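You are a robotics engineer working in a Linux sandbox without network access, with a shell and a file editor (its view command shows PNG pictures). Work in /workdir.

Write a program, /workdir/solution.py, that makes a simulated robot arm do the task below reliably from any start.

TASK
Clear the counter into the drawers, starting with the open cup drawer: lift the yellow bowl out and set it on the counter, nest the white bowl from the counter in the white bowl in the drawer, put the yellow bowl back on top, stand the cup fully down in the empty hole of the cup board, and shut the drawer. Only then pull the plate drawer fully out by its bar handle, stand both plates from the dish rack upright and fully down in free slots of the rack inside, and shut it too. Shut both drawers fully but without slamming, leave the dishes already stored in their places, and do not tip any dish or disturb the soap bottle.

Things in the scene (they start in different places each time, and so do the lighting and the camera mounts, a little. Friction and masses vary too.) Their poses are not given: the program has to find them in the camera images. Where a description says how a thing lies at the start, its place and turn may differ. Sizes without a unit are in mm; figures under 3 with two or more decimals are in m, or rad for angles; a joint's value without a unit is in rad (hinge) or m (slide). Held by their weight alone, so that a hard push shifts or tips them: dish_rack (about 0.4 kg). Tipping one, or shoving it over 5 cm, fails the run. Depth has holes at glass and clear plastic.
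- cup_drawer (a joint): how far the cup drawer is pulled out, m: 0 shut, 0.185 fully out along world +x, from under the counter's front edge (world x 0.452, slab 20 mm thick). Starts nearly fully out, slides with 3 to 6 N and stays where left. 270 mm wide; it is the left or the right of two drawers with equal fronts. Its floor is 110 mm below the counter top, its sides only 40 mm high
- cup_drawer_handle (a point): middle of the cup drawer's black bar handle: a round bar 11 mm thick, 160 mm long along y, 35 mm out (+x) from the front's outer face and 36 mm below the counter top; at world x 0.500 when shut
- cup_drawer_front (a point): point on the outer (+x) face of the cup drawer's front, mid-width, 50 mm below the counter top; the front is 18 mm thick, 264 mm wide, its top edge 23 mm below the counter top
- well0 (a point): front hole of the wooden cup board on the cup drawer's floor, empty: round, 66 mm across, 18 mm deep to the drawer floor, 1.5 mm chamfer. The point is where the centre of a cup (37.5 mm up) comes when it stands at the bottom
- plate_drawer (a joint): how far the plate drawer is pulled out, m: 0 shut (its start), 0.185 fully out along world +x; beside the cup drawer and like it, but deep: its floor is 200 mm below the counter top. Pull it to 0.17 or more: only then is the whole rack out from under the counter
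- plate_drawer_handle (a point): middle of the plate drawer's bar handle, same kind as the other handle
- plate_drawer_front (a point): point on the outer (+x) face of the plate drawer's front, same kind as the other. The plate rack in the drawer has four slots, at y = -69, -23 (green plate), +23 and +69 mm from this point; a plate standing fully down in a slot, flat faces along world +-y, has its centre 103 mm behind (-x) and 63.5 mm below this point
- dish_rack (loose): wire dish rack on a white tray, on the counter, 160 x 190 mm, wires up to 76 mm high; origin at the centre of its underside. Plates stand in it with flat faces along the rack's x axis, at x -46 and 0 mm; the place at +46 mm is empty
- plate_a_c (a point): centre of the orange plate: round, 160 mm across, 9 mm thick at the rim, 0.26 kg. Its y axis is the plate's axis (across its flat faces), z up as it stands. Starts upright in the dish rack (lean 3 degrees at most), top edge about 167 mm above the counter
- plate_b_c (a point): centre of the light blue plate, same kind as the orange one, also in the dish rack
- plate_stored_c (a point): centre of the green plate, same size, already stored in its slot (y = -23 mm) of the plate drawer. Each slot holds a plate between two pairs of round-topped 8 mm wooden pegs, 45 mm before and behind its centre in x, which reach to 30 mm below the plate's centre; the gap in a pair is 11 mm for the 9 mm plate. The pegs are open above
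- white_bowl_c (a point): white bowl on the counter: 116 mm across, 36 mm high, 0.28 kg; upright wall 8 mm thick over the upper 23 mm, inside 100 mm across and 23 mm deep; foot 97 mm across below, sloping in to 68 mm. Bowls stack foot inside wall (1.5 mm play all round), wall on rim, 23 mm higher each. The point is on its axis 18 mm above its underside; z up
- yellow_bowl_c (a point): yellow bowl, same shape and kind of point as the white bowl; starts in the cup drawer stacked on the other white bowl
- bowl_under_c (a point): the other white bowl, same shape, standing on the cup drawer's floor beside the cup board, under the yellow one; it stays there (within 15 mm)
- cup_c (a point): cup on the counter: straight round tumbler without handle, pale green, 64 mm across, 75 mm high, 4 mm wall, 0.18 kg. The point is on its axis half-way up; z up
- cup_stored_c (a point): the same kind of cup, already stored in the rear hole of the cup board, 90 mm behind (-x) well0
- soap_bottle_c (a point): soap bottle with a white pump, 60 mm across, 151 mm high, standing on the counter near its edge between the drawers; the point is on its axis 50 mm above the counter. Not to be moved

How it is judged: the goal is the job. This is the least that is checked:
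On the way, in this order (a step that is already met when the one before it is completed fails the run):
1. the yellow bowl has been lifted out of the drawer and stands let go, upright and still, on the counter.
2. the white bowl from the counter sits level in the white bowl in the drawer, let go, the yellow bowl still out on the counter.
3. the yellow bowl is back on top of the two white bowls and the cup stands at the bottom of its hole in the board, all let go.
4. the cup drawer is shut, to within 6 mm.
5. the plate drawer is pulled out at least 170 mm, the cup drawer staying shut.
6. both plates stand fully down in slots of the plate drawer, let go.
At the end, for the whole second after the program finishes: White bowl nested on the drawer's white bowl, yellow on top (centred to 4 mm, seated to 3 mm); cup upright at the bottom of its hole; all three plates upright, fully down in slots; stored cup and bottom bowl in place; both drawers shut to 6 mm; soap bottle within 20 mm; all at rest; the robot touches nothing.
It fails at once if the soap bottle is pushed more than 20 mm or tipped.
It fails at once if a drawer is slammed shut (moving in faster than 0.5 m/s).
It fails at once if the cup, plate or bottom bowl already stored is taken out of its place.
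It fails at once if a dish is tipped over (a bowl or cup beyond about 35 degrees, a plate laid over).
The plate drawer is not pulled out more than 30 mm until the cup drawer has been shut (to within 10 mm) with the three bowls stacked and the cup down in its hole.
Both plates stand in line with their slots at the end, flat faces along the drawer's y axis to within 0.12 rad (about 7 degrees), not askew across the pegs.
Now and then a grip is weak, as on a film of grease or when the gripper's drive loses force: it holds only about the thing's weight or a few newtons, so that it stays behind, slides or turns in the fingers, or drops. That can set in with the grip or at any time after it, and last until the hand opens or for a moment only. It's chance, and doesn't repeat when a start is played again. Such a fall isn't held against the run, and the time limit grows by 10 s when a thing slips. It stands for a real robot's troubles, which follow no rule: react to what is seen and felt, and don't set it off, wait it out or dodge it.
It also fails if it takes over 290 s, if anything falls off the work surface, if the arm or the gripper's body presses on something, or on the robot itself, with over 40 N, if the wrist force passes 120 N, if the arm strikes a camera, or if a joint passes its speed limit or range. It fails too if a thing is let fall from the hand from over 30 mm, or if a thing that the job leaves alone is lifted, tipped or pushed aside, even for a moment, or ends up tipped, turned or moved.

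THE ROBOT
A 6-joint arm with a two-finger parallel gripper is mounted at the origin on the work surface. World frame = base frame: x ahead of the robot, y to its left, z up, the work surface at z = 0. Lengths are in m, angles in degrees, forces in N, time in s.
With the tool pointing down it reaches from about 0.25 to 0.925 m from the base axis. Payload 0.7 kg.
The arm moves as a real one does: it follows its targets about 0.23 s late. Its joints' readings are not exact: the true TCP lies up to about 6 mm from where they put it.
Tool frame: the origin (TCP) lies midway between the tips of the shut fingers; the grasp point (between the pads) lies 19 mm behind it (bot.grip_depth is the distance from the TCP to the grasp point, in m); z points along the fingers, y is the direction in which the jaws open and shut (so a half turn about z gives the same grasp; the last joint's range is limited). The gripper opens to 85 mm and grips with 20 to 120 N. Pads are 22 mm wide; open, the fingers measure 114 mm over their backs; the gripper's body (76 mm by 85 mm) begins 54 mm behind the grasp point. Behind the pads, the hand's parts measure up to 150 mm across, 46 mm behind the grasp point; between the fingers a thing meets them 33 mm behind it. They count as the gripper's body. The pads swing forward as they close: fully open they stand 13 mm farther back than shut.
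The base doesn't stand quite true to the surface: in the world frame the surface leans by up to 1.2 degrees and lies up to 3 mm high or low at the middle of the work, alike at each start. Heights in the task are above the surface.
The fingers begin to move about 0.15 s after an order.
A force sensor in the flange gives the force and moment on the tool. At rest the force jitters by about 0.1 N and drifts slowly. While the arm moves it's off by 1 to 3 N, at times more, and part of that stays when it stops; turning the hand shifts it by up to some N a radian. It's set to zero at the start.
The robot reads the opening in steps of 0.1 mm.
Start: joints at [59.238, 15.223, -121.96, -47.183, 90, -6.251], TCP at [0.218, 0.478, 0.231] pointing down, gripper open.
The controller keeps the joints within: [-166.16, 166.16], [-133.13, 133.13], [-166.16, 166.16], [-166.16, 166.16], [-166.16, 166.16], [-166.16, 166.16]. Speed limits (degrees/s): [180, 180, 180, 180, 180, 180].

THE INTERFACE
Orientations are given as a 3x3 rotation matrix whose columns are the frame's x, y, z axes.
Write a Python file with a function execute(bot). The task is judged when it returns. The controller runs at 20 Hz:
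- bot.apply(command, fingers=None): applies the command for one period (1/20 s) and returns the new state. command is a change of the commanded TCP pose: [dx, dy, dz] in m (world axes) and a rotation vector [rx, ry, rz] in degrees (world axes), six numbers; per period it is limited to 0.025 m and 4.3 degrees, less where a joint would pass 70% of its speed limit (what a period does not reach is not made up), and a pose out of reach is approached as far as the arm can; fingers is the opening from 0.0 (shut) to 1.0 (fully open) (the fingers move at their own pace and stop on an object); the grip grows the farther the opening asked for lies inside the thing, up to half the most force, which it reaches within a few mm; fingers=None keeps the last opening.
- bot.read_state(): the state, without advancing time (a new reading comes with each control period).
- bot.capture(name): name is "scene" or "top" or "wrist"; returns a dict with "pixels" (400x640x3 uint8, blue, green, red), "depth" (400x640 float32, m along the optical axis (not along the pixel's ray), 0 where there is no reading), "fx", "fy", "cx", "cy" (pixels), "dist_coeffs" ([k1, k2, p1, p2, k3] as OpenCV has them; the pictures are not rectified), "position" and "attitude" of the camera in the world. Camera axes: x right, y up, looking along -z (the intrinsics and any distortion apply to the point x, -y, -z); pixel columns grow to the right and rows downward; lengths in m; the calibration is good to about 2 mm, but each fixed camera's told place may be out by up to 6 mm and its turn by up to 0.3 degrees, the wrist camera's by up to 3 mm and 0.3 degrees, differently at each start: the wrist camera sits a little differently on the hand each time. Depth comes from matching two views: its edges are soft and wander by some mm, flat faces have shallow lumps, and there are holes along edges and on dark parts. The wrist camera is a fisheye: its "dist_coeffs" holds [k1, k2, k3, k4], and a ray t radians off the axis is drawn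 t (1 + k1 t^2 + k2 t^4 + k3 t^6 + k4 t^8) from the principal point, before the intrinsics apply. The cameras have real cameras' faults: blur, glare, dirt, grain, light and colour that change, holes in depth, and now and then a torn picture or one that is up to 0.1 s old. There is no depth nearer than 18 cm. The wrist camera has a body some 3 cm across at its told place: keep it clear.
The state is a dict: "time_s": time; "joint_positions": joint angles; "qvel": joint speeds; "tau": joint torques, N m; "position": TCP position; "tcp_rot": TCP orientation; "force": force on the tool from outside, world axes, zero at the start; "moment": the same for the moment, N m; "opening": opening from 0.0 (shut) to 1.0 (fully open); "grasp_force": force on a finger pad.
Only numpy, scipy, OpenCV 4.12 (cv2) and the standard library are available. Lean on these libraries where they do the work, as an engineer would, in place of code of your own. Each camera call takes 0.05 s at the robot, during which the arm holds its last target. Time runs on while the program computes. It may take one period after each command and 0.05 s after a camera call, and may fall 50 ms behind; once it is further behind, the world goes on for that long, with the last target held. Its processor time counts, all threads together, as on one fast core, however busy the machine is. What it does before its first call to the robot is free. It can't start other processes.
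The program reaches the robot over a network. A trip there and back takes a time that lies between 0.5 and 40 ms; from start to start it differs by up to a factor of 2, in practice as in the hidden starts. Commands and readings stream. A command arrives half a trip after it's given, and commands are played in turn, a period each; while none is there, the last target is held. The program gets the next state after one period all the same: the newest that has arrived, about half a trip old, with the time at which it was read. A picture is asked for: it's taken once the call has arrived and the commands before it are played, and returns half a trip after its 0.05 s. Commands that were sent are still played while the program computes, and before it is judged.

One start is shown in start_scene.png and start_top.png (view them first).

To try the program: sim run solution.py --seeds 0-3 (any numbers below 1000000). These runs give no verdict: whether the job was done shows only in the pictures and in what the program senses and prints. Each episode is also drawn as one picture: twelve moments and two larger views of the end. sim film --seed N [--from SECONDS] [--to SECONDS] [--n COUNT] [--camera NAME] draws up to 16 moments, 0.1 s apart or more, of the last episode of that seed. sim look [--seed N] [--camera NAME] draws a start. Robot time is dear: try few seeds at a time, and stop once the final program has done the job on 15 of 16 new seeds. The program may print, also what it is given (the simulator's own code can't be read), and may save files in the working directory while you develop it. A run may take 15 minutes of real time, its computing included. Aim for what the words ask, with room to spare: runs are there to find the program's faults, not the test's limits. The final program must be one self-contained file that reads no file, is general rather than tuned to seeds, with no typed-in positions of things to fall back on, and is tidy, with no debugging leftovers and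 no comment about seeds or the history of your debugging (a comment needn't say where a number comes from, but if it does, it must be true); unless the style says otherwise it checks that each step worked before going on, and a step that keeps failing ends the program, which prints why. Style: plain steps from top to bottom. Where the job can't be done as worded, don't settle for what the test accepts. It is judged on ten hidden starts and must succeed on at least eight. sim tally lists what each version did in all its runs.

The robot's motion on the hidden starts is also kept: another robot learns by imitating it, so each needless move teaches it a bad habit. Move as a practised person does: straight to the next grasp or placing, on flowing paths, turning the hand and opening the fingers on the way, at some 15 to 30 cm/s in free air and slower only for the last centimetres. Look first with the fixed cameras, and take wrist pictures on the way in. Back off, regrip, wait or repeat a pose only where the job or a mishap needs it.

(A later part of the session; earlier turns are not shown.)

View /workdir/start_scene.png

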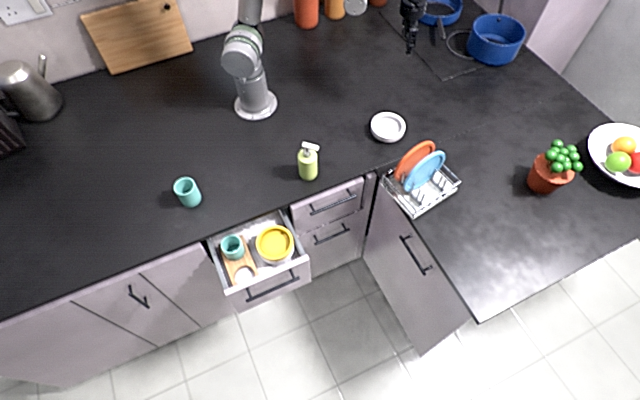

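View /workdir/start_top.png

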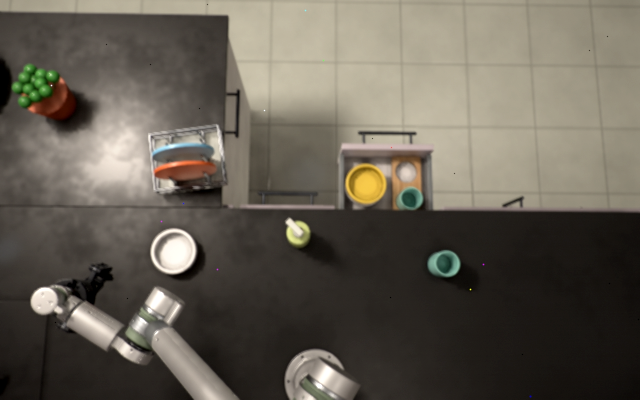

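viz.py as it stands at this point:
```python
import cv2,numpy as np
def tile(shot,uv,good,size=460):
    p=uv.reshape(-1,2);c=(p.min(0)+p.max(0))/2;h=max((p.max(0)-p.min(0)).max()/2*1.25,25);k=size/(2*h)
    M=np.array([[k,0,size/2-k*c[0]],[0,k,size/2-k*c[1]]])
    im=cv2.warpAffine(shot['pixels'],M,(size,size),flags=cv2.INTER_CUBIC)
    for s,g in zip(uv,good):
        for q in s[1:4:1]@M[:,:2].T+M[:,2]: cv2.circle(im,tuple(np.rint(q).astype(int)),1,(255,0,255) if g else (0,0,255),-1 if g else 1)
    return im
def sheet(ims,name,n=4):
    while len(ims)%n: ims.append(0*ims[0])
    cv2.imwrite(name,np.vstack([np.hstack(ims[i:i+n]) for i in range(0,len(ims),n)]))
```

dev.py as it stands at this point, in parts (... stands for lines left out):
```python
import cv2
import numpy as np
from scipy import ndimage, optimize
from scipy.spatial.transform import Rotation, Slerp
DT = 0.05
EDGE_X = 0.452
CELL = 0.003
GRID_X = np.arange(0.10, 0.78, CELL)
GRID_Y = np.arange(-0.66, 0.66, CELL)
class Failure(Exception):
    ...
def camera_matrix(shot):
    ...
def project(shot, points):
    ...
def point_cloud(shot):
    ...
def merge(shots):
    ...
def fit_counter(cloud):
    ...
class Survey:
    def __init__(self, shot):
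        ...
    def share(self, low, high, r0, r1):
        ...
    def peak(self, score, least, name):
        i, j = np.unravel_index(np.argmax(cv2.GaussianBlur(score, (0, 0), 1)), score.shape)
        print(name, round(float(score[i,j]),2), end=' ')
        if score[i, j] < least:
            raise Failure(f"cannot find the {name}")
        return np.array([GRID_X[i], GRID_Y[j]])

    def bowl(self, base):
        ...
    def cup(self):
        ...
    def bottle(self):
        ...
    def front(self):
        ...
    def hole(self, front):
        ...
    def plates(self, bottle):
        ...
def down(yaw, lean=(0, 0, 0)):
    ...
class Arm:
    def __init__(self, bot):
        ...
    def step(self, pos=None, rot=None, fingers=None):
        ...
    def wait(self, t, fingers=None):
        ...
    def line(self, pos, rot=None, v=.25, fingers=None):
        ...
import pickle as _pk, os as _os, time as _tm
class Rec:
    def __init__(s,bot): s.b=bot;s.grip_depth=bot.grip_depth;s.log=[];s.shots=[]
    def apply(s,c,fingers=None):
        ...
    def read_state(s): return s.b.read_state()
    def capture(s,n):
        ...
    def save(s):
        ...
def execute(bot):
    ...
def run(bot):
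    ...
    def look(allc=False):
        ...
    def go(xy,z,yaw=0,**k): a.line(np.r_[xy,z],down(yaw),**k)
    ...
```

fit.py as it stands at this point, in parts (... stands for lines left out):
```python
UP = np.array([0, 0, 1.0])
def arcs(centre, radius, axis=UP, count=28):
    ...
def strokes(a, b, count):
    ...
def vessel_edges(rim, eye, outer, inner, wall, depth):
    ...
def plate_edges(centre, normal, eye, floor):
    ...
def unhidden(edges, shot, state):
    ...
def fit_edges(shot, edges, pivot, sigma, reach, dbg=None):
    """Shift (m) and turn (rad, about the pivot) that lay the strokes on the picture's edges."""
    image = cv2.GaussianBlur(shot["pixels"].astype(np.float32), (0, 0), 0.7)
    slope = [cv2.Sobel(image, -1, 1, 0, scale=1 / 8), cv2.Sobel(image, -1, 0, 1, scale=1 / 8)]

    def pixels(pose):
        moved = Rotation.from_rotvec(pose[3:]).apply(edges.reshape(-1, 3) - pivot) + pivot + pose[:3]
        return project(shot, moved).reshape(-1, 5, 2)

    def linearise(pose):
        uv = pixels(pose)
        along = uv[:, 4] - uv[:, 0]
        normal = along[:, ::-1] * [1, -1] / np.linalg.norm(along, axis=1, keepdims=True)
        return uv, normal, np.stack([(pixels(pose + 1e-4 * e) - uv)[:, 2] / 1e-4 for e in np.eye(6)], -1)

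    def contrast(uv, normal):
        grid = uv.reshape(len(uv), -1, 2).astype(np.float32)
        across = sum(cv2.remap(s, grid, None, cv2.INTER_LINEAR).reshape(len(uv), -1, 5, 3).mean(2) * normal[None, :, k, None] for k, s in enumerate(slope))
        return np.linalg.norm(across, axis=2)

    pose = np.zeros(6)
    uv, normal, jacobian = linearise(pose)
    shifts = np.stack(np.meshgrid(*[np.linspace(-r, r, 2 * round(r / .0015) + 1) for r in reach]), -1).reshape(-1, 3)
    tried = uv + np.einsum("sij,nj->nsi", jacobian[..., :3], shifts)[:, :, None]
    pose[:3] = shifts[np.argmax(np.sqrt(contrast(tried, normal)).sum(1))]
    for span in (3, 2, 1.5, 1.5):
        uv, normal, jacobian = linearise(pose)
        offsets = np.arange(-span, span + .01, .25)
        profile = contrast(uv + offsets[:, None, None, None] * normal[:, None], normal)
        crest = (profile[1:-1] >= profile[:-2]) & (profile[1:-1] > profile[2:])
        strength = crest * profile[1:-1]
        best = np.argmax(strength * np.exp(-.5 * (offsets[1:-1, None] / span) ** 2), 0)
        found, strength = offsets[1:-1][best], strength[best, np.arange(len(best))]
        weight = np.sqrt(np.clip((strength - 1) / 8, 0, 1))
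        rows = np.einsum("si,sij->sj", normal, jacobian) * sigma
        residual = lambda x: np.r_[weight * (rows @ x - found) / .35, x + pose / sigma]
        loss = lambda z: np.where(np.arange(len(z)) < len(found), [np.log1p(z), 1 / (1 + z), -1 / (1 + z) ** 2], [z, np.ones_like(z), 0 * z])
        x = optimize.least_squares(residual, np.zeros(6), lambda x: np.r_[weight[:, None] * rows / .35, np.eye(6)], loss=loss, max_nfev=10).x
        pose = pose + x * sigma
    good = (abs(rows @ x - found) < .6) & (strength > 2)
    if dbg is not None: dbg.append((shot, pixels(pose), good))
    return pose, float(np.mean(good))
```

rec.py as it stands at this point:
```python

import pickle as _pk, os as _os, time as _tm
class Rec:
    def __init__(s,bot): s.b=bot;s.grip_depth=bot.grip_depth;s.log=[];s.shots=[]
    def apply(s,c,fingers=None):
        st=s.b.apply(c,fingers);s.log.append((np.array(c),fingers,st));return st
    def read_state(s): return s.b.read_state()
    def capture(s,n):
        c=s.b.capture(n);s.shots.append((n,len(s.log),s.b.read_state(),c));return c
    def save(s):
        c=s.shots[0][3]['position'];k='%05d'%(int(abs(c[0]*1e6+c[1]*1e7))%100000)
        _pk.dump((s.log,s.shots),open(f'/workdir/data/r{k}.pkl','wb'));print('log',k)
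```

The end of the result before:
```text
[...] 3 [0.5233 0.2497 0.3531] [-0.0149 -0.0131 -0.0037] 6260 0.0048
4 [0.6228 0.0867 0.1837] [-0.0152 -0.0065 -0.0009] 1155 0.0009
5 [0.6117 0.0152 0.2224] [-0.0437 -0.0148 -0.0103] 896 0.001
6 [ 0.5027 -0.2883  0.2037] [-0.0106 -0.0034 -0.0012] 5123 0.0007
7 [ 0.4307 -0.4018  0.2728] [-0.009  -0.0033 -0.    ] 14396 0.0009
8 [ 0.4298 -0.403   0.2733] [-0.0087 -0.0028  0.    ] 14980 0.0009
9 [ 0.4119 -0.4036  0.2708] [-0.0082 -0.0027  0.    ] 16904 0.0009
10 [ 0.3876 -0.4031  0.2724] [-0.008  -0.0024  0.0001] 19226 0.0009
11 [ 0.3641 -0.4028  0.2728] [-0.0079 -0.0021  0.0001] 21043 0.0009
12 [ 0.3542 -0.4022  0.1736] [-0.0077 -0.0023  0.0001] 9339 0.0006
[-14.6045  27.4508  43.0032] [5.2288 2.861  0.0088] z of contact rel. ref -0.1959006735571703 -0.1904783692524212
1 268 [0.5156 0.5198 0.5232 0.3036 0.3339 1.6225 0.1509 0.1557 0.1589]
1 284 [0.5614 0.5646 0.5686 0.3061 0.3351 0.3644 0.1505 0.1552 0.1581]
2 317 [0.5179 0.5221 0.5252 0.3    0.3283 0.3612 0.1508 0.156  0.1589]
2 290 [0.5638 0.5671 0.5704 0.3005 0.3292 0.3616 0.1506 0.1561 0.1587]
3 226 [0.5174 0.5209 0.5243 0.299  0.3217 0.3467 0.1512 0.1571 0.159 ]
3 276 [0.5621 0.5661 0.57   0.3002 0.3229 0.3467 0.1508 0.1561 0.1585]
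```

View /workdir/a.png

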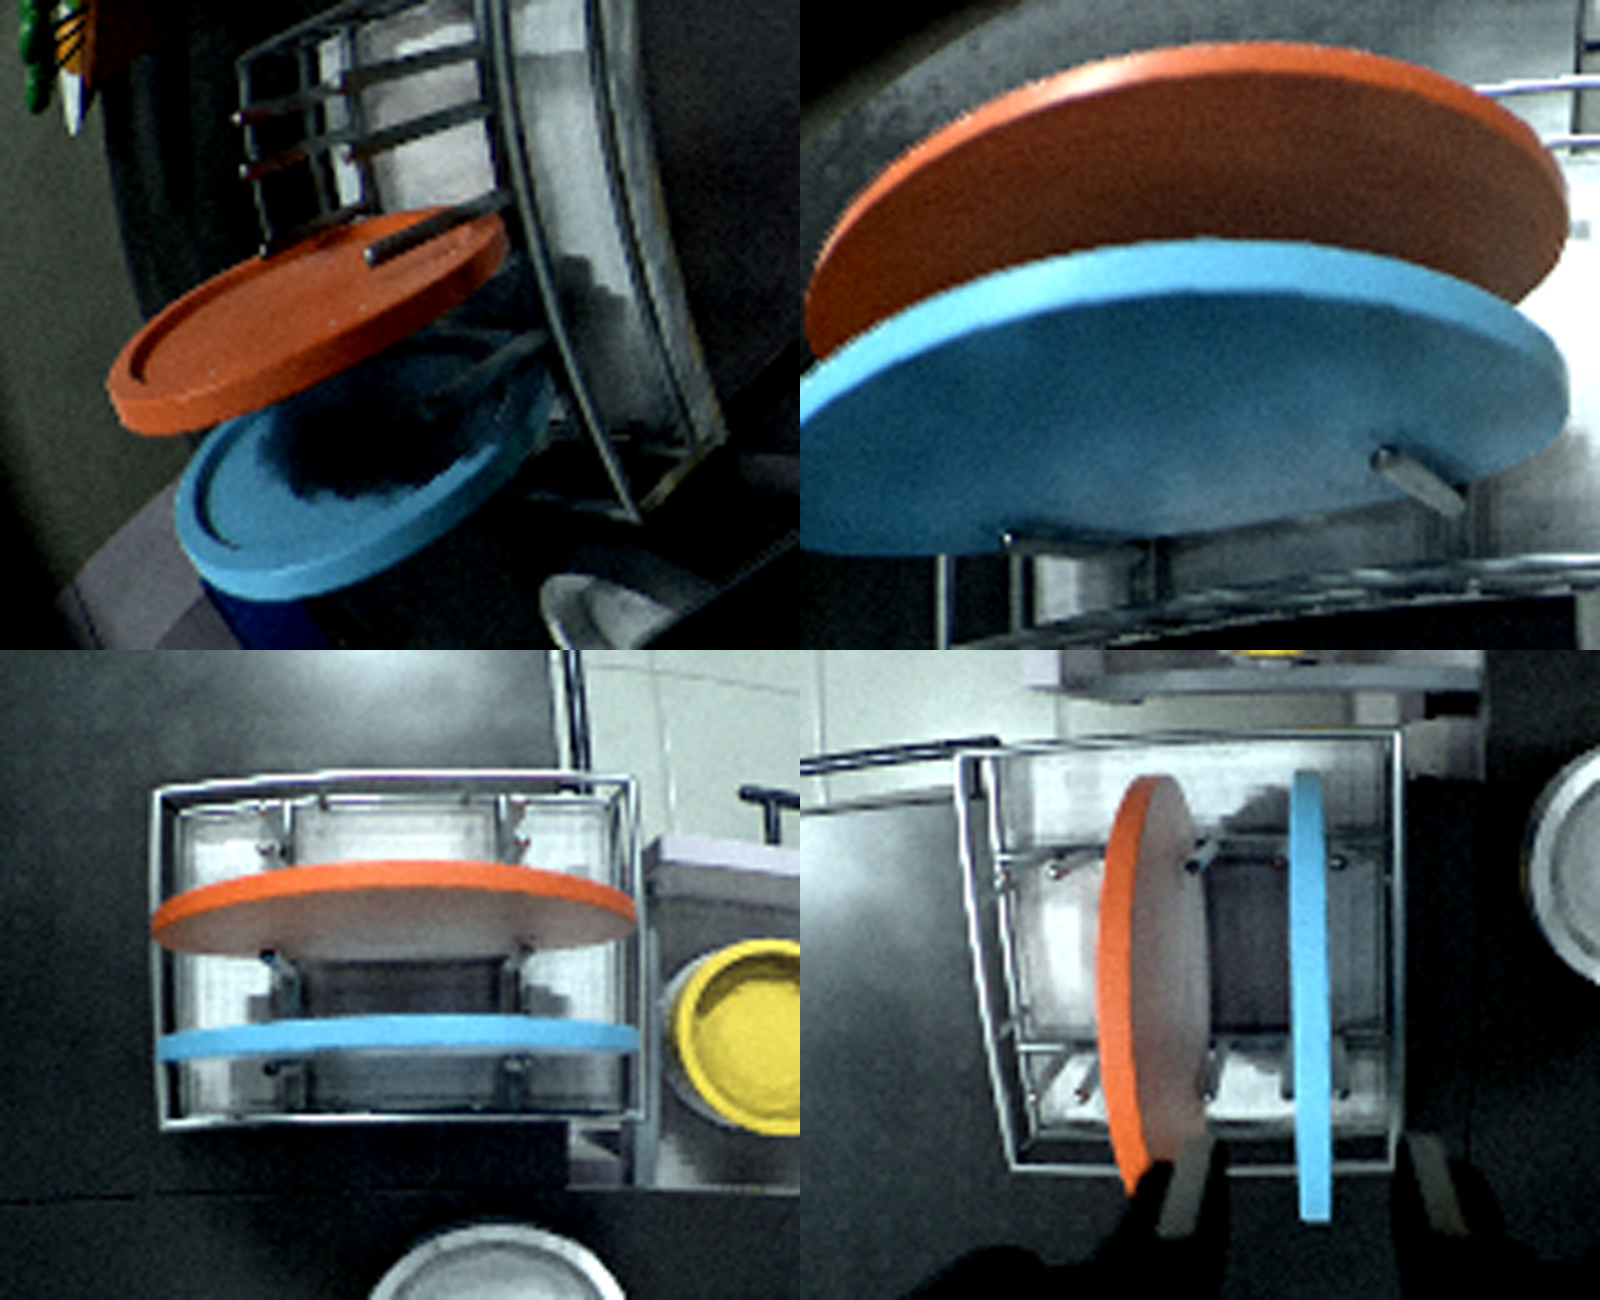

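```bash
cd /workdir; cat > p1.py <<'E'
"""Clear the counter into the drawers.

The top camera's depth gives every thing's rough place.  On the way in, the wrist camera refines it by
laying the thing's known edges on the picture.  Things are set down, and drawers moved, until the wrist
feels the stop.  All places are in the counter's frame (the world frame, levelled on the counter), in m.
"""
import cv2
import numpy as np
from scipy import ndimage, optimize
from scipy.spatial.transform import Rotation

X, Y, UP = np.eye(3)

# The kitchen, from the task's description.
EDGE_X = 0.452
FRONT_SHUT_X, FRONT_TOP, FRONT_THICK, FRONT_WIDTH = 0.465, -0.023, 0.018, 0.264
BAR_OUT, BAR_Z, BAR_R, BAR_LENGTH = 0.035, -0.036, 0.0055, 0.160
TRAVEL = 0.185
CUP_FLOOR, BOARD_TOP, HOLE_R = -0.110, -0.092, 0.033
BOWL_R, BOWL_WALL, BOWL_HEIGHT, BOWL_STEP = 0.058, 0.008, 0.036, 0.023
CUP_R, CUP_WALL, CUP_HEIGHT = 0.032, 0.004, 0.075
PLATE_R, PLATE_THICK, PLATE_IN_RACK, SLOT_PITCH = 0.080, 0.009, 0.087, 0.046
SLOT_BACK, SLOT_Z, PEG_X, PEG_Y, PEG_R, PEG_TOP = 0.103, -0.1135, 0.045, 0.0095, 0.004, -0.1435

# The robot.
PERIOD = 0.05
JAW_SPAN = 0.085
FLANGE = 0.193
LEAN = np.radians(20)       # leaning the hand outward lifts the arm's wrist clear of the soap bottle
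FAST, STEADY, NEAR, CREEP = 0.27, 0.17, 0.10, 0.013
TURN_RATE = np.radians(75)

# The height map made from the depth pictures.
CELL = 0.003
GRID_X = np.arange(0.10, 0.78, CELL)
GRID_Y = np.arange(-0.66, 0.66, CELL)


class Failure(Exception):
    """The job cannot go on."""


class Mishap(Exception):
    """A step did not work and may be tried again."""


# ---------------------------------------------------------------- cameras

def lens(shot):
    matrix = np.array([[shot["fx"], 0, shot["cx"]], [0, shot["fy"], shot["cy"]], [0, 0, 1.0]])
    distortion = np.asarray(shot["dist_coeffs"], float)
    return cv2.fisheye if len(distortion) == 4 else cv2, matrix, distortion


def project(shot, points):
    model, matrix, distortion = lens(shot)
    local = (np.reshape(points, (-1, 3)) - shot["position"]) @ shot["attitude"] * [1, -1, -1]
    return model.projectPoints(local[:, None], np.zeros(3), np.zeros(3), matrix, distortion)[0][:, 0]


def point_cloud(shot, stride=1):
    model, matrix, distortion = lens(shot)
    v, u = np.multiply(np.nonzero(shot["depth"][::stride, ::stride] > 0), stride)
    if not len(u):
        return np.zeros((0, 3))
    flat = model.undistortPoints(np.c_[u, v].astype(float)[:, None], matrix, distortion)[:, 0]
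    local = np.c_[flat[:, 0], -flat[:, 1], -np.ones(len(u))] * shot["depth"][v, u, None]
    return local @ shot["attitude"].T + shot["position"]


def steady_depth(bot, camera):
    """A picture whose depth is the median of three."""
    shots = [bot.capture(camera) for _ in range(3)]
    depth = np.sort([shot["depth"] for shot in shots], axis=0)
    return dict(shots[-1], depth=np.where(depth[1] > 0, depth[1], depth[2]))


def counter_frame(cloud):
    """Axes and origin of the frame that lies level on the counter."""
    x, y, z = cloud.T
    near = cloud[(x > 0.15) & (x < EDGE_X - 0.02) & (abs(y) < 0.55) & (abs(z) < 0.03)][::7]
    rows = np.c_[near[:, :2], np.ones(len(near))]
    keep = np.ones(len(near), bool)
    for _ in range(4):
        plane = np.linalg.lstsq(rows[keep], near[keep, 2], rcond=None)[0]
        error = near[:, 2] - rows @ plane
        keep = abs(error) < 2.5 * error[keep].std()
    return Rotation.from_rotvec([plane[1], -plane[0], 0]).as_matrix(), UP * plane[2]


class HeightMap:
    """Finds things by their shape in a cloud of points on and beside the counter."""

    def __init__(self, cloud):
        x, y, z = cloud.T
        inside = (x > GRID_X[0]) & (x < GRID_X[-1]) & (y > GRID_Y[0]) & (y < GRID_Y[-1]) & (z > -0.25) & (z < 0.2)
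        self.cloud = cloud[inside]
        self.height = np.full((len(GRID_X), len(GRID_Y)), np.nan, np.float32)
        np.fmax.at(self.height, self.cells(self.cloud), self.cloud[:, 2])

    @staticmethod
    def cells(points):
        return tuple(np.rint((points[:, :2] - [GRID_X[0], GRID_Y[0]]) / CELL).astype(int).T)

    def marks(self, points):
        marked = np.zeros(self.height.shape, np.float32)
        marked[self.cells(points)] = 1
        return marked

    def share(self, low, high, inner, outer):
        """For each cell: how much of the ring round it has a height between low and high."""
        n = int(outer / CELL) + 1
        radius = np.hypot(*np.mgrid[-n:n + 1, -n:n + 1]) * CELL
        ring = ((radius >= inner) & (radius <= outer)).astype(np.float32)
        within, seen = (cv2.filter2D(mask.astype(np.float32), -1, ring, borderType=cv2.BORDER_CONSTANT).clip(0)
                        for mask in ((self.height > low) & (self.height < high), np.isfinite(self.height)))
        return within / np.maximum(seen, 0.4 * ring.sum())

    @staticmethod
    def peak(score, least, name, z):
        i, j = np.unravel_index(np.argmax(cv2.GaussianBlur(score, (0, 0), 1)), score.shape)
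        if score[i, j] < least:
            raise Failure(f"cannot find the {name}")
        return np.array([GRID_X[i], GRID_Y[j], z])

    def bowl(self, base):
        """Centre of the rim of a bowl whose foot is at this height."""
        score = (self.share(base + 0.006, base + 0.045, 0, 0.057) * self.share(-1, base + 0.012, 0.062, 0.075)
                 * np.sqrt(self.share(base + 0.02, base + 0.045, 0.048, 0.058)))
        return self.peak(score, 0.3, "bowl", base + BOWL_HEIGHT)

    def cup(self):
        """Centre of the rim of the cup on the counter."""
        score = (self.share(0.035, 0.085, 0.024, 0.034) * self.share(-1, 0.02, 0.04, 0.052)
                 * self.share(-0.01, 0.06, 0, 0.02))
        return self.peak(score, 0.3, "cup", CUP_HEIGHT)

    def bottle(self):
        return self.peak(self.share(0.08, 0.165, 0, 0.028) * self.share(-1, 0.02, 0.04, 0.06), 0.3, "soap bottle", 0)

    def open_front(self):
        """Middle of the outer top edge of the open drawer's front."""
        x, _, z = self.cloud.T
        top = self.cloud[(x > EDGE_X + 0.1) & (x < FRONT_SHUT_X + TRAVEL + 0.02) & (abs(z - FRONT_TOP) < 0.008)]
        score = cv2.blur(self.marks(top), (round(FRONT_WIDTH / CELL) + 1, 5))
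        return self.peak(score, 0.2, "open drawer", FRONT_TOP) + X * FRONT_THICK / 2

    def hole(self, front):
        """Centre of the mouth of the empty hole in the cup board."""
        score = (self.share(CUP_FLOOR - 0.015, CUP_FLOOR + 0.008, 0, 0.03)
                 * self.share(BOARD_TOP - 0.009, BOARD_TOP + 0.012, 0.034, 0.044))
        score[(GRID_X > front[0] - 0.04) | (GRID_X < EDGE_X + 0.08)] = 0
        score[:, abs(GRID_Y - front[1]) > FRONT_WIDTH / 2 - HOLE_R] = 0
        return self.peak(score, 0.15, "empty hole", BOARD_TOP)

    def plates(self, bottle):
        """Centres of the two plates in the dish rack, and the heading of their axis."""
        tall = self.cloud[(self.cloud[:, 2] > 0.09) & (np.hypot(*(self.cloud - bottle)[:, :2].T) > 0.07)]
        middle = self.peak(cv2.GaussianBlur(self.marks(tall), (0, 0), 12), 0.05, "plates", PLATE_IN_RACK)
        tall = (tall - middle)[np.hypot(*(tall - middle)[:, :2].T) < 0.11]
        headings, apart = np.radians(np.arange(-90, 90)), round(SLOT_PITCH * 1000)
        counts = np.array([np.histogram(tall @ heading(h), 200, (-0.1, 0.1))[0] for h in headings], float)
        counts = ndimage.gaussian_filter1d(counts, 3)
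        pairs = counts[:, :-apart] * counts[:, apart:]
        best, first = np.unravel_index(pairs.argmax(), pairs.shape)
        axis, along = heading(headings[best]), heading(headings[best] + np.pi / 2)
        centres = []
        for across in (first - 99.5) / 1000 + np.array([0, SLOT_PITCH]):
            own = tall[abs(tall @ axis - across) < 0.012]
            centres.append(middle + across * axis + np.percentile(own @ along, [2, 98]).mean() * along)
        return centres, headings[best]

    def columns(self):
        """What stands on the counter, as upright columns (x, y, top)."""
        height = np.nan_to_num(self.height, nan=-1)
        rows, cols = np.array(height.shape) // 3
        blocks = height[:rows * 3, :cols * 3].reshape(rows, 3, cols, 3).swapaxes(1, 2).reshape(rows, cols, 9)
        top = np.sort(blocks)[..., -2]
        i, j = np.nonzero(top > 0.018)
        return np.c_[GRID_X[3 * i + 1], GRID_Y[3 * j + 1], top[i, j]]


# ---------------------------------------------------------------- edge models and their fit
# A model is an array of short strokes, five points each.

def heading(angle):
    return np.array([np.cos(angle), np.sin(angle), 0])


def unit(vector):
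    return vector / np.linalg.norm(vector)


def circle(centre, radius, axis=UP, count=28):
    first = unit(np.cross(axis, X if abs(axis[2]) > 0.7 else UP))
    angle = np.linspace(0, 2 * np.pi, count * 5, endpoint=False).reshape(count, 5, 1)
    return centre + radius * (first * np.cos(angle) + np.cross(axis, first) * np.sin(angle))


def line(start, end, count):
    return np.linspace(start, end, count * 5).reshape(count, 5, 3)


def at_height(edges, eye, z):
    """Where the sight lines to the strokes pass this height."""
    middle = edges[:, 2]
    return middle + (eye - middle) * (z - middle[:, 2:]) / (eye[2] - middle[:, 2:])


def vessel_edges(rim, eye, radius, wall, outside, inside):
    """The rim of a bowl or cup, and what shows of the foot of its wall outside and inside."""
    foot, floor = circle(rim - UP * outside, radius), circle(rim - UP * inside, radius - wall)
    facing = np.sum(((foot[:, 2] - rim) * (eye - foot[:, 2]))[:, :2], 1) > 0.2 * radius * np.hypot(*(eye - rim)[:2])
    open_to_view = np.linalg.norm(at_height(floor, eye, rim[2]) - rim, axis=1) < radius - wall - 0.003
    return np.concatenate([circle(rim, radius), circle(rim, radius - wall), foot[facing], floor[open_to_view]])


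def bowl_edges(rim, eye):
    return vessel_edges(rim, eye, BOWL_R, BOWL_WALL, BOWL_STEP, BOWL_STEP)


def cup_edges(rim, eye):
    return vessel_edges(rim, eye, CUP_R, CUP_WALL, CUP_HEIGHT, CUP_HEIGHT - 0.007)


def hole_edges(mouth, eye):
    """The outline of the patch of drawer floor that shows through the hole."""
    lip, floor = circle(mouth - UP * 0.0015, HOLE_R), circle(mouth + UP * (CUP_FLOOR - BOARD_TOP), HOLE_R)
    shown = [edges[np.hypot(*(at_height(edges, eye, other[0, 0, 2]) - mouth)[:, :2].T) < HOLE_R]
             for edges, other in ((lip, floor), (floor, lip))]
    return np.concatenate(shown)


def plate_edges(centre, eye, axis, lowest):
    """Both edges of an upright plate's rim, and the two ends at which the rim turns out of sight."""
    parts = []
    for side in (axis * PLATE_THICK / 2, -axis * PLATE_THICK / 2):
        ring = circle(centre + side, PLATE_R, axis, 40)
        parts.append(ring[np.sum((ring[:, 2] - centre - side) * (eye - ring[:, 2]), 1) > 0])
    sight = eye - centre - axis * ((eye - centre) @ axis)
    spread = np.arccos(PLATE_R / np.linalg.norm(sight))
    for turn in (spread, -spread):
        end = centre + Rotation.from_rotvec(axis * turn).apply(unit(sight)) * PLATE_R
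        parts += [line(end - axis * 0.003, end + axis * 0.003, 1)] * 4
    edges = np.concatenate(parts)
    return edges[edges[:, 2, 2] > centre[2] + lowest]


def bar_edges(middle, eye):
    """The outline of a drawer's bar handle."""
    side, half = unit(np.cross(Y, eye - middle)) * BAR_R, Y * BAR_LENGTH / 2
    flanks = [line(middle + s - half, middle + s + half, 16) for s in (side, -side)]
    ends = [line(middle + h - side * 0.6, middle + h + side * 0.6, 1) for h in (half, -half)]
    return np.concatenate(flanks + ends * 4)


def past_front(edges, eye, front):
    """The strokes inside a drawer that its front does not hide."""
    return edges[at_height(edges, eye, front[2])[:, 0] < front[0] - FRONT_THICK - 0.002]


def past_hand(edges, shot):
    """The strokes that the fingers and the hand do not hide."""
    eye, point = ((p - shot["tcp"]) @ shot["tcp_rot"] for p in (shot["position"], edges[:, 2]))
    gap, tip = shot["opening"] / 2, -0.013 * (shot["opening"] / JAW_SPAN) ** 2
    hidden = np.zeros(len(edges), bool)
    for face in (0.013, -0.011):
        part = (face - eye[0]) / (point[:, 0] - eye[0])
        _, y, z = (eye + part[:, None] * (point - eye)).T
        finger = (z < tip + 0.005) & (abs(y) > gap - 0.003) & (abs(y) < gap + 0.014 + 0.6 * (tip - z))
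        hidden |= (part > 0) & (part < 1.03) & (finger | (z < -0.045) & (abs(y) < 0.085))
    return edges[~hidden]


def fit_edges(shot, edges, pivot, reach, sigma):
    """Move a model until its strokes lie on the picture's edges.

    Shifts up to reach (x, y, z) are searched, then shift and turn are refined; sigma says how far each of
    the six may be expected to go.  Returns the pivot's place, the turn, and the share of strokes that match.
    """
    if len(edges) < 8:
        return pivot, Rotation.identity(), 0.0
    sigma = np.maximum(sigma, 1e-5)
    image = cv2.GaussianBlur(shot["pixels"].astype(np.float32), (0, 0), 0.7)
    slopes = [cv2.Sobel(image, -1, 1, 0, scale=1 / 8), cv2.Sobel(image, -1, 0, 1, scale=1 / 8)]

    def pixels(move):
        moved = Rotation.from_rotvec(move[3:]).apply(edges.reshape(-1, 3) - pivot) + pivot + move[:3]
        return project(shot, moved).reshape(-1, 5, 2)

    def linearise(move):
        uv = pixels(move)
        along = uv[:, 4] - uv[:, 0]
        normal = along[:, ::-1] * [1, -1] / np.linalg.norm(along, axis=1, keepdims=True)
        return uv, normal, np.stack([(pixels(move + 1e-4 * e) - uv)[:, 2] / 1e-4 for e in np.eye(6)], -1)

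    def contrast(trials, normal):
        grid = trials.reshape(len(trials), -1, 2).astype(np.float32)
        du, dv = (cv2.remap(s, grid, None, cv2.INTER_LINEAR).reshape(len(trials), -1, 5, 3).mean(2) for s in slopes)
        return np.linalg.norm(du * normal[:, :1] + dv * normal[:, 1:], axis=2)

    def loss(z):
        stroke = np.arange(len(z)) < len(edges)
        return np.where(stroke, [np.log1p(z), 1 / (1 + z), -1 / (1 + z) ** 2], [z, np.ones_like(z), 0 * z])

    move = np.zeros(6)
    uv, normal, jacobian = linearise(move)
    shifts = np.stack(np.meshgrid(*[np.linspace(-r, r, 2 * round(r / 0.0015) + 1) for r in reach]), -1).reshape(-1, 3)
    trials = uv + np.einsum("sij,nj->nsi", jacobian[..., :3], shifts)[:, :, None]
    move[:3] = shifts[np.argmax(np.sqrt(contrast(trials, normal)).sum(1))]
    for span in (3, 2, 1.5):
        uv, normal, jacobian = linearise(move)
        offsets = np.arange(-span, span + 0.01, 0.25)
        profile = contrast(uv + offsets[:, None, None, None] * normal[:, None], normal)
        crests = profile[1:-1] * ((profile[1:-1] >= profile[:-2]) & (profile[1:-1] > profile[2:]))
        best = np.argmax(crests * np.exp(-0.5 * (offsets[1:-1, None] / span) ** 2), 0)
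        found, strength = offsets[1:-1][best], crests[best, np.arange(len(best))]
        weight = np.sqrt(np.clip((strength - 1) / 8, 0, 1)) / 0.35
        rows = np.einsum("si,sij->sj", normal, jacobian) * sigma
        system, wanted = np.r_[weight[:, None] * rows, np.eye(6)], np.r_[weight * found, -move / sigma]
        step = optimize.least_squares(lambda x: system @ x - wanted, np.zeros(6), lambda x: system.copy(),
                                      loss=loss, max_nfev=10).x
        move = move + step * sigma
    matched = (abs(rows @ step - found) < 0.7) & (strength > 1.5)
    DBG(shot, pixels(move), matched, pivot, move) #D
    return pivot + move[:3], Rotation.from_rotvec(move[3:]), matched.mean()


def flat_height(shot, point, inner, outer):
    """Height of the flat face that the wrist depth shows round a point on it, or None."""
    offset = point_cloud(shot, 2) - point
    distance = np.hypot(offset[:, 0], offset[:, 1])
    near = offset[(distance >= inner) & (distance < outer) & (abs(offset[:, 2]) < 0.012), 2]
    LOG('   flat', len(near), np.median(near).round(4) if len(near) else 0) #D
    return point[2] + np.median(near) if len(near) > 20 else None
E
cat > p2.py <<'E'


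# ---------------------------------------------------------------- the arm
# A pose is (x, y, z, yaw, lean, roll): the hand points down, turned by yaw, then leans toward its camera.

def pose_at(point, yaw=0.0, lean=LEAN, roll=0.0):
    return np.r_[point, yaw, lean, roll]


def shifted(pose, offset):
    return pose + np.r_[offset, 0, 0, 0]


def attitude(pose):
    return Rotation.from_euler("ZYX", pose[..., 3:] + [0, 0, np.pi])


class Arm:
    """The robot, seen from the counter's frame."""

    def __init__(self, bot, axes, origin):
        self.bot, self.axes, self.origin = bot, axes, origin
        self.read(bot.read_state())
        down = Rotation.from_matrix(self.rot) * Rotation.from_euler("x", np.pi)
        self.pose = np.r_[self.tcp, down.as_euler("ZYX")]

    def read(self, state):
        self.tcp, self.rot = self.level(state["position"]), self.axes.T @ state["tcp_rot"]
        self.force, self.moment = state["force"] @ self.axes, state["moment"] @ self.axes
        self.opening, self.grip = state["opening"] * JAW_SPAN, state["grasp_force"]

    def level(self, points):
        return (points - self.origin) @ self.axes

    def step(self, pose, opening=None):
        turn = (attitude(pose) * attitude(self.pose).inv()).as_rotvec(degrees=True)
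        command = np.r_[self.axes @ (pose - self.pose)[:3], self.axes @ turn]
        self.read(self.bot.apply(command, None if opening is None else opening / JAW_SPAN))
        self.pose = pose

    def follow(self, legs, until=None):
        """Flow through legs of (pose, speed[, opening]).  Stops early, and returns True, once until() holds."""
        times, poses = [0.0], [self.pose]
        for pose, speed, *_ in legs:
            change = pose - poses[-1]
            times.append(times[-1] + max(np.linalg.norm(change[:3]) / speed, np.linalg.norm(change[3:]) / TURN_RATE))
            poses.append(pose)
        window = np.hanning(10)[1:-1]
        clock = np.arange(-3, times[-1] / PERIOD + 5) * PERIOD
        path = np.column_stack([np.interp(clock, times, column) for column in np.transpose(poses)])
        path = ndimage.convolve1d(path, window / window.sum(), axis=0, mode="nearest")
        for time, pose in zip(clock, path):
            opening = legs[min(np.searchsorted(times[1:], time), len(legs) - 1)][2:]
            self.step(pose, *opening)
            if until and until():
                return True
        return False

    def feel(self, legs, direction, limit):
        """Follow the legs until something pushes back against the direction, and stop there.

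        Returns the force and moment of the contact, or None if there was none.
        """
        force, moment = self.force, self.moment

        def pushed():
            return (force - self.force) @ direction > limit

        if not self.follow(legs, pushed) and not self.settle(until=pushed):
            return None
        contact = self.force - force, self.moment - moment
        self.step(shifted(self.pose, direction * ((self.tcp - self.pose[:3]) @ direction)))
        return contact

    def settle(self, until=None):
        """Hold the target until the arm has caught up with it."""
        for _ in range(10):
            before = self.tcp
            self.step(self.pose)
            if until and until():
                return True
            if np.linalg.norm(self.tcp - before) < 0.0004:
                break
        return False

    def close(self, opening=0.0):
        """Close the fingers until they stop."""
        for tick in range(30):
            before = self.opening
            self.step(self.pose, opening)
            if tick > 4 and before - self.opening < 0.0003:
                break

    def release(self, opening):
        start = self.opening
        for _ in range(20):
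            self.step(self.pose, opening)
            if self.opening > (start + opening) / 2:
                break

    def look(self):
        """A wrist picture, with the hand's pose at the moment it was taken."""
        shot = self.bot.capture("wrist")
        self.read(self.bot.read_state())
        return dict(shot, position=self.level(shot["position"]), attitude=self.axes.T @ shot["attitude"],
                    tcp=self.tcp, tcp_rot=self.rot, opening=self.opening)


# ---------------------------------------------------------------- keeping clear

def hand_balls(opening):
    """The hand as balls (x, y, z, radius) in the tool frame."""
    half = opening / 2
    finger = np.array([[0, half + 0.005, -0.012, 0.012], [0, half + 0.012, -0.042, 0.02], [0, 0.053, -0.08, 0.022]])
    body = [[0, 0, -0.11, 0.045], [0, 0, -0.17, 0.045], [0.082, 0, -0.142, 0.022]]
    return np.r_[finger, finger * [1, -1, 1, 1], body]


class Obstacles:
    """What stands on the counter, as upright columns (x, y, top)."""

    def __init__(self, columns):
        self.columns = columns

    def remove(self, centre, radius):
        self.columns = self.columns[np.hypot(*(self.columns - centre)[:, :2].T) > radius + 0.015]

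    def add(self, rim, radius):
        self.columns = np.r_[self.columns, circle(rim, radius)[:, 0], [rim]]

    def offsets(self, poses, balls):
        """Level distance and height of each ball over each nearby column, for each pose."""
        centres = poses[:, None, :3] + np.einsum("pij,bj->pbi", attitude(poses).as_matrix(), balls[:, :3])
        low, high = centres.min((0, 1))[:2] - 0.12, centres.max((0, 1))[:2] + 0.12
        near = self.columns[np.all((self.columns[:, :2] > low) & (self.columns[:, :2] < high), 1)]
        x, y, z = (centres[:, :, None, k].astype(np.float32) - near[:, k].astype(np.float32) for k in range(3))
        return np.sqrt(x * x + y * y), z

    def clearance(self, poses, balls):
        level, height = self.offsets(poses, balls)
        return (np.hypot(level, height.clip(0)) - balls[:, 3:]).min((1, 2), initial=0.07)

    def route(self, start, goal, balls, opening=None):
        """Legs from start to goal, straight as seen from above, arching over what is in the way."""
        poses = np.linspace(start, goal, 21)
        level, height = self.offsets(poses, balls)
        room = balls[:, 3:] + 0.025
        lift = np.where(level < room, np.sqrt((room ** 2 - level ** 2).clip(0)) - height, 0).max((1, 2), initial=0)
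        poses[:, 2] += ndimage.maximum_filter1d(lift, 3)
        corners = [0]
        while corners[-1] < 20:
            ahead = np.arange(20, corners[-1], -1)
            corners.append(ahead[np.argmax((poses[ahead, 2] - poses[corners[-1], 2]) / (ahead - corners[-1]))])
        return [(poses[0], STEADY)] + [(poses[k], FAST, opening) for k in corners[1:]] + [(goal, STEADY, opening)]
E
cat > p3.py <<'E'


# ---------------------------------------------------------------- the things and how they are held

class Dish:
    """A kind of dish.  Its point is the centre of its rim; offset is that point from the TCP at yaw 0."""

    def __init__(self, name, edges, radius, height, width, opening, offset, balls):
        self.name, self.edges, self.radius, self.height = name, edges, radius, height
        self.width, self.opening, self.offset = width, opening, np.array(offset)
        balls = np.array(balls, float)
        self.load = np.r_[hand_balls(width), np.c_[
            attitude(pose_at(np.zeros(3))).inv().apply(balls[:, :3] + offset), balls[:, 3]]]

    def grasp(self, point, yaw):
        return pose_at(point - Rotation.from_euler("z", yaw).apply(self.offset), yaw)


def ring_of_balls(centre, radius, size, axis=UP):
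    return [[*point, size] for point in circle(centre, radius, axis, 10)[:, 0]]


BOWL = Dish("bowl", bowl_edges, BOWL_R, BOWL_HEIGHT, BOWL_WALL, 0.028, [0.003, BOWL_R - BOWL_WALL / 2, 0.015],
            ring_of_balls(-UP * 0.018, 0.04, 0.02))
CUP = Dish("cup", cup_edges, CUP_R, CUP_HEIGHT, 2 * CUP_R, JAW_SPAN, [0.007, 0, 0.032],
           [[0, 0, -0.015, 0.035], [0, 0, -0.045, 0.035]])
PLATE = Dish("plate", None, PLATE_R, PLATE_R, PLATE_THICK, 0.028, [0.007, 0, 0.026 - PLATE_R],
             ring_of_balls(np.zeros(3), 0.068, 0.014, Y))


class Kitchen:
    def __init__(self, bot):
        cloud = point_cloud(steady_depth(bot, "top"))
        self.arm = Arm(bot, *counter_frame(cloud))
        self.map = HeightMap(self.arm.level(cloud))
        self.obstacles = Obstacles(self.map.columns())
        self.bias = np.zeros(3)     # where the wrist camera finds things, less where the map has them
        self.free_z = -1.0          # the hand rises to this height before it moves sideways

    def travel(self, goal, balls, opening=None, until=None):
        start = self.arm.pose.copy()
        start[2] = max(start[2], self.free_z)
        legs = self.obstacles.route(start, goal, balls, opening)
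        self.free_z = -1.0
        return self.arm.follow(legs, until)

    def locate(self, name, model, guess, flat, reach=0.015, turn=(0, 0, 0)):
        """Refine a place with the wrist camera.  flat is (height over the point, inner, outer radius) of a flat face."""
        for _ in range(3):
            shot = self.arm.look()
            level = flat_height(shot, guess + UP * flat[0], *flat[1:])
            point = guess if level is None else np.r_[guess[:2], level - flat[0]]
            edges = past_hand(model(point, shot["position"]), shot)
            sigma = [0.01, 0.01, 0.004 if level is None else 0.0005, *turn]
            point, rotation, match = fit_edges(shot, edges, point, (reach, reach, 0), sigma)
            LOG(name, point, point - guess, rotation.as_rotvec(degrees=True).round(1), round(match, 2)) #D
            if match > 0.4:
                return point, rotation
            self.arm.settle()
        raise Mishap(f"the wrist camera does not find the {name}")

    def best_yaw(self, dish, point):
        """The grasp heading that leaves the hand room and needs the least turning."""
        yaws = np.arctan2(point[1], point[0]) + np.radians(np.arange(-100, 101, 5))
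        poses = np.array([dish.grasp(point, yaw) for yaw in yaws])
        room = self.obstacles.clearance(poses, hand_balls(dish.opening))
        cost = abs(yaws) + 100 * (0.03 - room).clip(0) + 10 * (np.hypot(poses[:, 0], poses[:, 1]) < 0.27)
        LOG('yaw', np.degrees(yaws[cost.argmin()]).round(), room[cost.argmin()].round(3)) #D
        return yaws[cost.argmin()]

    def free_spot(self, near):
        """The nearest place on the counter with room for a bowl and the hand that holds it."""
        spots = np.array([[x, y, BOWL_HEIGHT] for x in np.arange(0.29, EDGE_X - 0.075, 0.02)
                          for y in np.arange(-0.45, 0.45, 0.02)])
        spots = spots[np.argsort(np.linalg.norm(spots - near, axis=1))]
        for batch in np.array_split(spots, 12):
            room = self.obstacles.clearance(np.array([BOWL.grasp(spot, 0) for spot in batch]), BOWL.load)
            if room.max() > 0.035:
                return batch[np.argmax(room > 0.035)]
        raise Failure("there is no free place on the counter")

    def take(self, dish, grasp, clear_z):
        arm = self.arm
        if arm.feel([(shifted(grasp, UP * 0.03), STEADY), (grasp, NEAR)], -UP, 12):
            self.free_z = grasp[2] + 0.06
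            raise Mishap(f"the fingers struck the {dish.name}")
        arm.close()
        LOG('closed', arm.opening, arm.grip, arm.force, arm.tcp - grasp[:3]) #D
        self.free_z = clear_z
        if abs(arm.opening - dish.width) > 0.004:
            raise Mishap(f"the fingers missed the {dish.name}")

    def pick_vessel(self, dish, rim, in_drawer=False):
        """Pick up a bowl or the cup.  Returns where its rim was."""
        self.obstacles.remove(rim, dish.radius)
        yaw = 0.0 if in_drawer else self.best_yaw(dish, rim)
        hover = shifted(dish.grasp(rim + self.bias, yaw), UP * (0.10 if in_drawer else 0.08))
        self.travel(hover, hand_balls(dish.opening), dish.opening)
        flat = (-BOWL_STEP, 0, 0.04) if dish is BOWL else (-CUP_HEIGHT, 0.05, 0.12)
        found, _ = self.locate(dish.name, dish.edges, rim + self.bias, flat, 0.018)
        self.bias = found - rim
        self.take(dish, dish.grasp(found, yaw), dish.height - dish.offset[2] + 0.04)
        return found

    def carry(self, dish, goal):
        if self.travel(goal, dish.load, until=lambda: self.arm.opening < dish.width - 0.004):
            raise Mishap(f"the {dish.name} slipped out of the fingers")

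    def in_hand(self, dish):
        """Where the dish sits in the hand: its point from the TCP, and its turn."""
        shot = self.arm.look()
        rim = shot["tcp"] + dish.offset
        edges = past_hand(dish.edges(rim, shot["position"]), shot)
        point, turn, match = fit_edges(shot, edges, rim, (0.006, 0.0045, 0.0045), [0.005] * 3 + [0.03, 0.03, 0])
        LOG('in hand', dish.name, point - rim, turn.as_rotvec(degrees=True).round(1), round(match, 2), self.arm.opening, self.arm.grip) #D
        if match < 0.4:
            raise Mishap(f"the {dish.name} has shifted in the fingers")
        return point - shot["tcp"], turn

    def lower(self, goal, entry):
        """Lower what is held to the goal, slowly over the last entry.  Returns how far short it stopped."""
        arm = self.arm
        legs = [(shifted(goal, UP * (entry + 0.035)), STEADY), (shifted(goal, UP * (entry + 0.008)), NEAR),
                (shifted(goal, -UP * 0.008), CREEP)]
        contact = arm.feel(legs, -UP, 6)
        LOG('lower', arm.tcp - goal[:3], contact) #D
        return arm.tcp[2] - goal[2], contact

    def put_bowl(self, rim):
        self.carry(BOWL, shifted(BOWL.grasp(rim, 0), UP * (0.055 - min(rim[2] - BOWL_HEIGHT, 0) * 0.6)))
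        self.arm.settle()
        offset, turn = self.in_hand(BOWL)
        self.lower(pose_at(rim - offset), 0.0)
        placed = self.arm.tcp + offset
        self.arm.release(BOWL.opening)
        self.free_z = max(placed[2] + 0.035, 0.04)
        return placed

    def put_cup(self, hole, front):
        arm = self.arm
        self.carry(CUP, pose_at(np.r_[hole[:2] - [0.055, 0], 0.05]))
        arm.settle()
        offset, turn = self.in_hand(CUP)
        hole, _ = self.locate("hole", lambda p, eye: past_front(hole_edges(p, eye), eye, front), hole,
                              (CUP_FLOOR - BOARD_TOP, 0, 0.026), 0.012)
        foot = offset - turn.apply(UP * CUP_HEIGHT)
        self.lower(pose_at(hole + UP * (CUP_FLOOR - BOARD_TOP) - foot), BOARD_TOP - CUP_FLOOR)
        arm.release(0.078)
        self.free_z = 0.01

    def shut(self, front):
        arm = self.arm
        bar = np.array([front[0] + BAR_OUT, front[1], front[2] - FRONT_TOP + BAR_Z])
        touch = pose_at(bar + [0.013, 0, -0.014])
        above = shifted(touch, [0.025, 0, 0.06])
        start = arm.pose.copy(); start[2] = self.free_z
        arm.follow([(start, STEADY), (above, FAST, 0.0), (shifted(touch, X * 0.025), STEADY)])
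        end = shifted(touch, X * (FRONT_SHUT_X + self.bias[0] - front[0]))
        contact = arm.feel([(touch, NEAR), (shifted(end, X * 0.018), STEADY), (shifted(end, -X * 0.015), CREEP)], -X, 16)
        LOG('shut', arm.tcp - end[:3], arm.tcp, contact) #D
        arm.follow([(shifted(arm.pose, [0.02, 0, 0.005]), NEAR)])
        self.free_z = 0.02

    def pull(self, bar, yaw):
        arm = self.arm
        offset = np.array([-0.004, 0, -0.011])
        hover = pose_at(bar + offset + UP * 0.08, yaw, 0, np.sign(yaw) * LEAN)
        self.travel(hover, hand_balls(0.028), 0.028)
        bar, _ = self.locate("handle", bar_edges, bar, (-BAR_Z, 0.055, 0.16), 0.021)
        grasp = np.r_[bar + offset, hover[3:]]
        print(arm.feel([(shifted(grasp, UP * 0.035), STEADY), (grasp, NEAR)], -UP, 12))
        arm.close(0.010)
        LOG('closed', arm.opening, arm.grip, arm.force) #D
        contact = arm.feel([(shifted(grasp, X * (TRAVEL - 0.01)), STEADY), (shifted(grasp, X * (TRAVEL + 0.012)), CREEP)], X, 16)
        LOG('pull', arm.tcp - grasp[:3], contact) #D
        front = bar + [arm.tcp[0] - grasp[0] - BAR_OUT, 0, FRONT_TOP - BAR_Z]
        arm.release(0.028)
        self.free_z = 0.02
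        return front

    def pick_plate(self, centre, angle):
        yaw = angle + np.pi / 2
        self.travel(shifted(PLATE.grasp(centre + self.bias, yaw), UP * 0.08), hand_balls(PLATE.opening), PLATE.opening)
        axis = heading(angle)
        found, turn = self.locate("plate", lambda p, eye: plate_edges(p, eye, axis, -0.01), centre + self.bias,
                                  (-PLATE_IN_RACK, 0.13, 0.25), 0.015, (0.03, 0.03, 0.05))
        axis = turn.apply(axis)
        grasp = PLATE.grasp(found, np.arctan2(axis[1], axis[0]) + np.pi / 2)
        grasp[:2] += turn.apply(UP * 0.07)[:2]
        self.take(PLATE, grasp, grasp[2] + 0.11)


def clear_counter(bot):
    kitchen = Kitchen(bot)
    seen, arm = kitchen.map, kitchen.arm
    bottle, front = seen.bottle(), seen.open_front()
    yellow, white, cup, hole = seen.bowl(CUP_FLOOR + BOWL_STEP), seen.bowl(0), seen.cup(), seen.hole(front)
    plates, angle = seen.plates(bottle)

    stack = kitchen.pick_vessel(BOWL, yellow, True)
    bias = kitchen.bias
    offset, _ = kitchen.in_hand(BOWL)
    stack = arm.tcp + offset
    spot = kitchen.free_spot(yellow)
    spot = kitchen.put_bowl(spot + bias)
    kitchen.obstacles.add(spot - bias, BOWL_R)
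    kitchen.pick_vessel(BOWL, white)
    stack = kitchen.put_bowl(stack)
    kitchen.pick_vessel(BOWL, spot - kitchen.bias)
    kitchen.put_bowl(stack + UP * BOWL_STEP)
    kitchen.pick_vessel(CUP, cup)
    kitchen.put_cup(hole + bias, front + bias)
    kitchen.bias = bias
    kitchen.shut(front + bias)
    side = np.sign(bottle[1] - front[1])
    front = kitchen.pull(np.array([0.5, front[1] + side * 0.288, BAR_Z]) + bias, np.pi / 2)
    kitchen.pick_plate(plates[1], angle)
    slot = front + [-SLOT_BACK, -0.069, SLOT_Z - FRONT_TOP]
    kitchen.carry(PLATE, PLATE.grasp(slot + UP * 0.21, 0))
    arm.settle(); arm.look(); bot.capture('top'); bot.capture('scene')
    arm.follow([(PLATE.grasp(slot + UP * 0.1 - X * 0.005, 0), STEADY)])
    arm.settle(); arm.look()
    arm.follow([(PLATE.grasp(slot + UP * 0.055 - X * 0.005, 0), STEADY)])
    arm.settle(); arm.look()


def execute(bot):
    try:
        clear_counter(bot)
    except (Failure, Mishap) as error:
        print("Stopped:", error)
E
cat > rec.py <<'E'


import pickle as _pk
np.set_printoptions(precision=4,suppress=True,linewidth=200)
_R=[None];_F=[]
def LOG(*a): print('%.1f'%_R[0].read_state()['time_s'],*[round(float(x),4) if isinstance(x,(float,np.floating)) else x for x in a])
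def DBG(shot,uv,good,pivot,move): _F.append((shot,uv,good,pivot,move,_R[0].read_state()['time_s']))
class Rec:
    def __init__(s,bot): s.b=bot;s.grip_depth=bot.grip_depth;s.log=[];s.shots=[]
    def apply(s,c,fingers=None):
        st=s.b.apply(c,fingers);s.log.append((np.array(c),fingers,st));return st
    def read_state(s): return s.b.read_state()
    def capture(s,n):
        c=s.b.capture(n);s.shots.append((n,len(s.log),s.b.read_state(),c));return c
    def save(s):
        c=s.shots[0][3]['position'];k='%05d'%(int(abs(c[0]*1e6+c[1]*1e7))%100000)
        _pk.dump((s.log,s.shots,_F),open(f'/workdir/data/r{k}.pkl','wb'));print('log',k)
_exec=execute
def execute(bot):
    bot=_R[0]=Rec(bot)
    try: _exec(bot)
    finally: bot.save()
E
cat > mk.sh <<'E'
cat p1.py p2.py p3.py rec.py > dev.py
cat p1.py p2.py p3.py | grep -v '#D$' > solution.py
E
cat > fits.py <<'E'
import sys,pickle
from viz import *
ims=[]
for k in sys.argv[1:]:
    for f in pickle.load(open(f'data/r{k}.pkl','rb'))[2]:
        im=tile(*f[:3],size=320);cv2.putText(im,'%s %.1f'%(k,f[5]),(3,14),0,.5,(0,255,0));ims.append(im)
sheet(ims,'a.png',6)
E
sh mk.sh; sim run dev.py --seeds 7
```

```text
seed 7: ran (60.89 s, 0.3 s of it while the program computed)
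  peaks (forces smoothed over 0.04 s; joint_speed as a share of its limit): {'wrist_N': 31.65, 'joint_speed': 0.52}
  printed:
    2.9    flat 424 -0.002
    2.9 bowl [ 0.5328  0.1408 -0.0529] [-0.0082  0.0028 -0.0019] [ 0.  0. -0.] 0.83
    4.6 closed 0.0067 54.9859 [-0.3441 -2.5679 -1.2612] [-0.0002 -0.0006  0.0006]
    4.7 in hand bowl [-0.0006  0.0018 -0.0024] [0.8 2.4 0. ] 0.72 0.0067 54.9903
    8.0 in hand bowl [ 0.0001  0.0015 -0.0016] [ 0.7  1.7 -0. ] 0.79 0.0067 55.0876
    9.5 lower [ 0.0007 -0.0004 -0.0009] (array([-2.1782, -0.9106,  8.9167]), array([0.1147, 0.9272, 0.0551]))
    9.8 yaw -13.0 0.033
    12.2    flat 505 0.0008
    12.2 bowl [0.3802 0.2947 0.0344] [ 0.0033 -0.0021  0.0003] [-0.  0.  0.] 0.68
    13.8 closed 0.0067 55.2012 [-0.4204 -4.3766  2.3045] [0.0004 0.0002 0.0008]
    16.1 in hand bowl [ 0.0002  0.0016 -0.0023] [0.1 1.7 0. ] 0.79 0.0067 55.4527
    17.9 lower [ 0.0011  0.0002 -0.0004] (array([-1.8868, -0.9999, 11.7071]), array([-0.056 ,  1.2487,  0.1316]))
    18.2 yaw 1.0 0.07
    20.4    flat 482 0.0022
    20.4 bowl [ 0.3632 -0.0879  0.0353] [ 0.0006 -0.0004  0.002 ] [0. 0. 0.] 0.72
    22.0 closed 0.0068 56.0115 [ 0.3147 -2.7893  1.0863] [ 0.0002 -0.      0.0008]
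    24.8 in hand bowl [ 0.      0.001  -0.0017] [0.9 2.  0. ] 0.82 0.0068 55.8126
    26.5 lower [ 0.0003 -0.0001  0.0013] (array([-1.8884, -1.5552, 13.7013]), array([-0.271 ,  1.2161,  0.1362]))
    26.7 yaw 1.0 0.07
    29.7    flat 2522 -0.0032
    29.7 cup [ 0.3468 -0.3986  0.0724] [ 0.002   0.0091 -0.0031] [ 0.  0. -0.] 0.65
    31.3 closed 0.0626 61.9853 [-0.7645 -1.2153 18.4958] [ 0.0011 -0.0006  0.0015]
    34.1 in hand cup [-0.0017  0.0007 -0.0034] [ 0.6  1.3 -0. ] 0.9 0.0625 65.8239
    34.1    flat 197 -0.0011
    34.1 hole [ 0.57    0.0165 -0.0949] [-0.0019 -0.0013 -0.001 ] [-0. -0. -0.] 0.64
    36.2 lower [0.0012 0.001  0.0157] (array([-0.8531,  1.4605,  8.5257]), array([ 0.0958,  0.8584, -0.0961]))
    41.1 shut [0.0047 0.0003 0.0008] [ 0.5095  0.0811 -0.0511] (array([ 17.0391,   0.6884, -21.3026]), array([ 0.1666, -4.3041, -0.067 ]))
    43.9    flat 1383 0.0014
    43.9 handle [ 0.4963 -0.1937 -0.0366] [0.0045 0.0135 0.0013] [0. 0. 0.] 0.75
    None
    45.5 closed 0.0103 15.275 [ 4.652  -0.5755 -2.2983]
    48.1 pull [ 0.1874  0.0005 -0.0005] (array([-19.1631,   2.9509,  -1.8225]), array([ 0.4454,  3.1184, -0.1689]))
    51.3    flat 2864 -0.0007
    51.3 plate [0.5631 0.3321 0.084 ] [ 0.0048  0.001  -0.0011] [-0.   1.3  1.1] 0.72
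    52.9 closed 0.0078 60.0688 [-1.8589  2.3168  1.1985] [0.0001 0.0009 0.0009]
    log 43018
seed 7 drawn, picture: /workdir/pics/film_14_7.png
1 run
```

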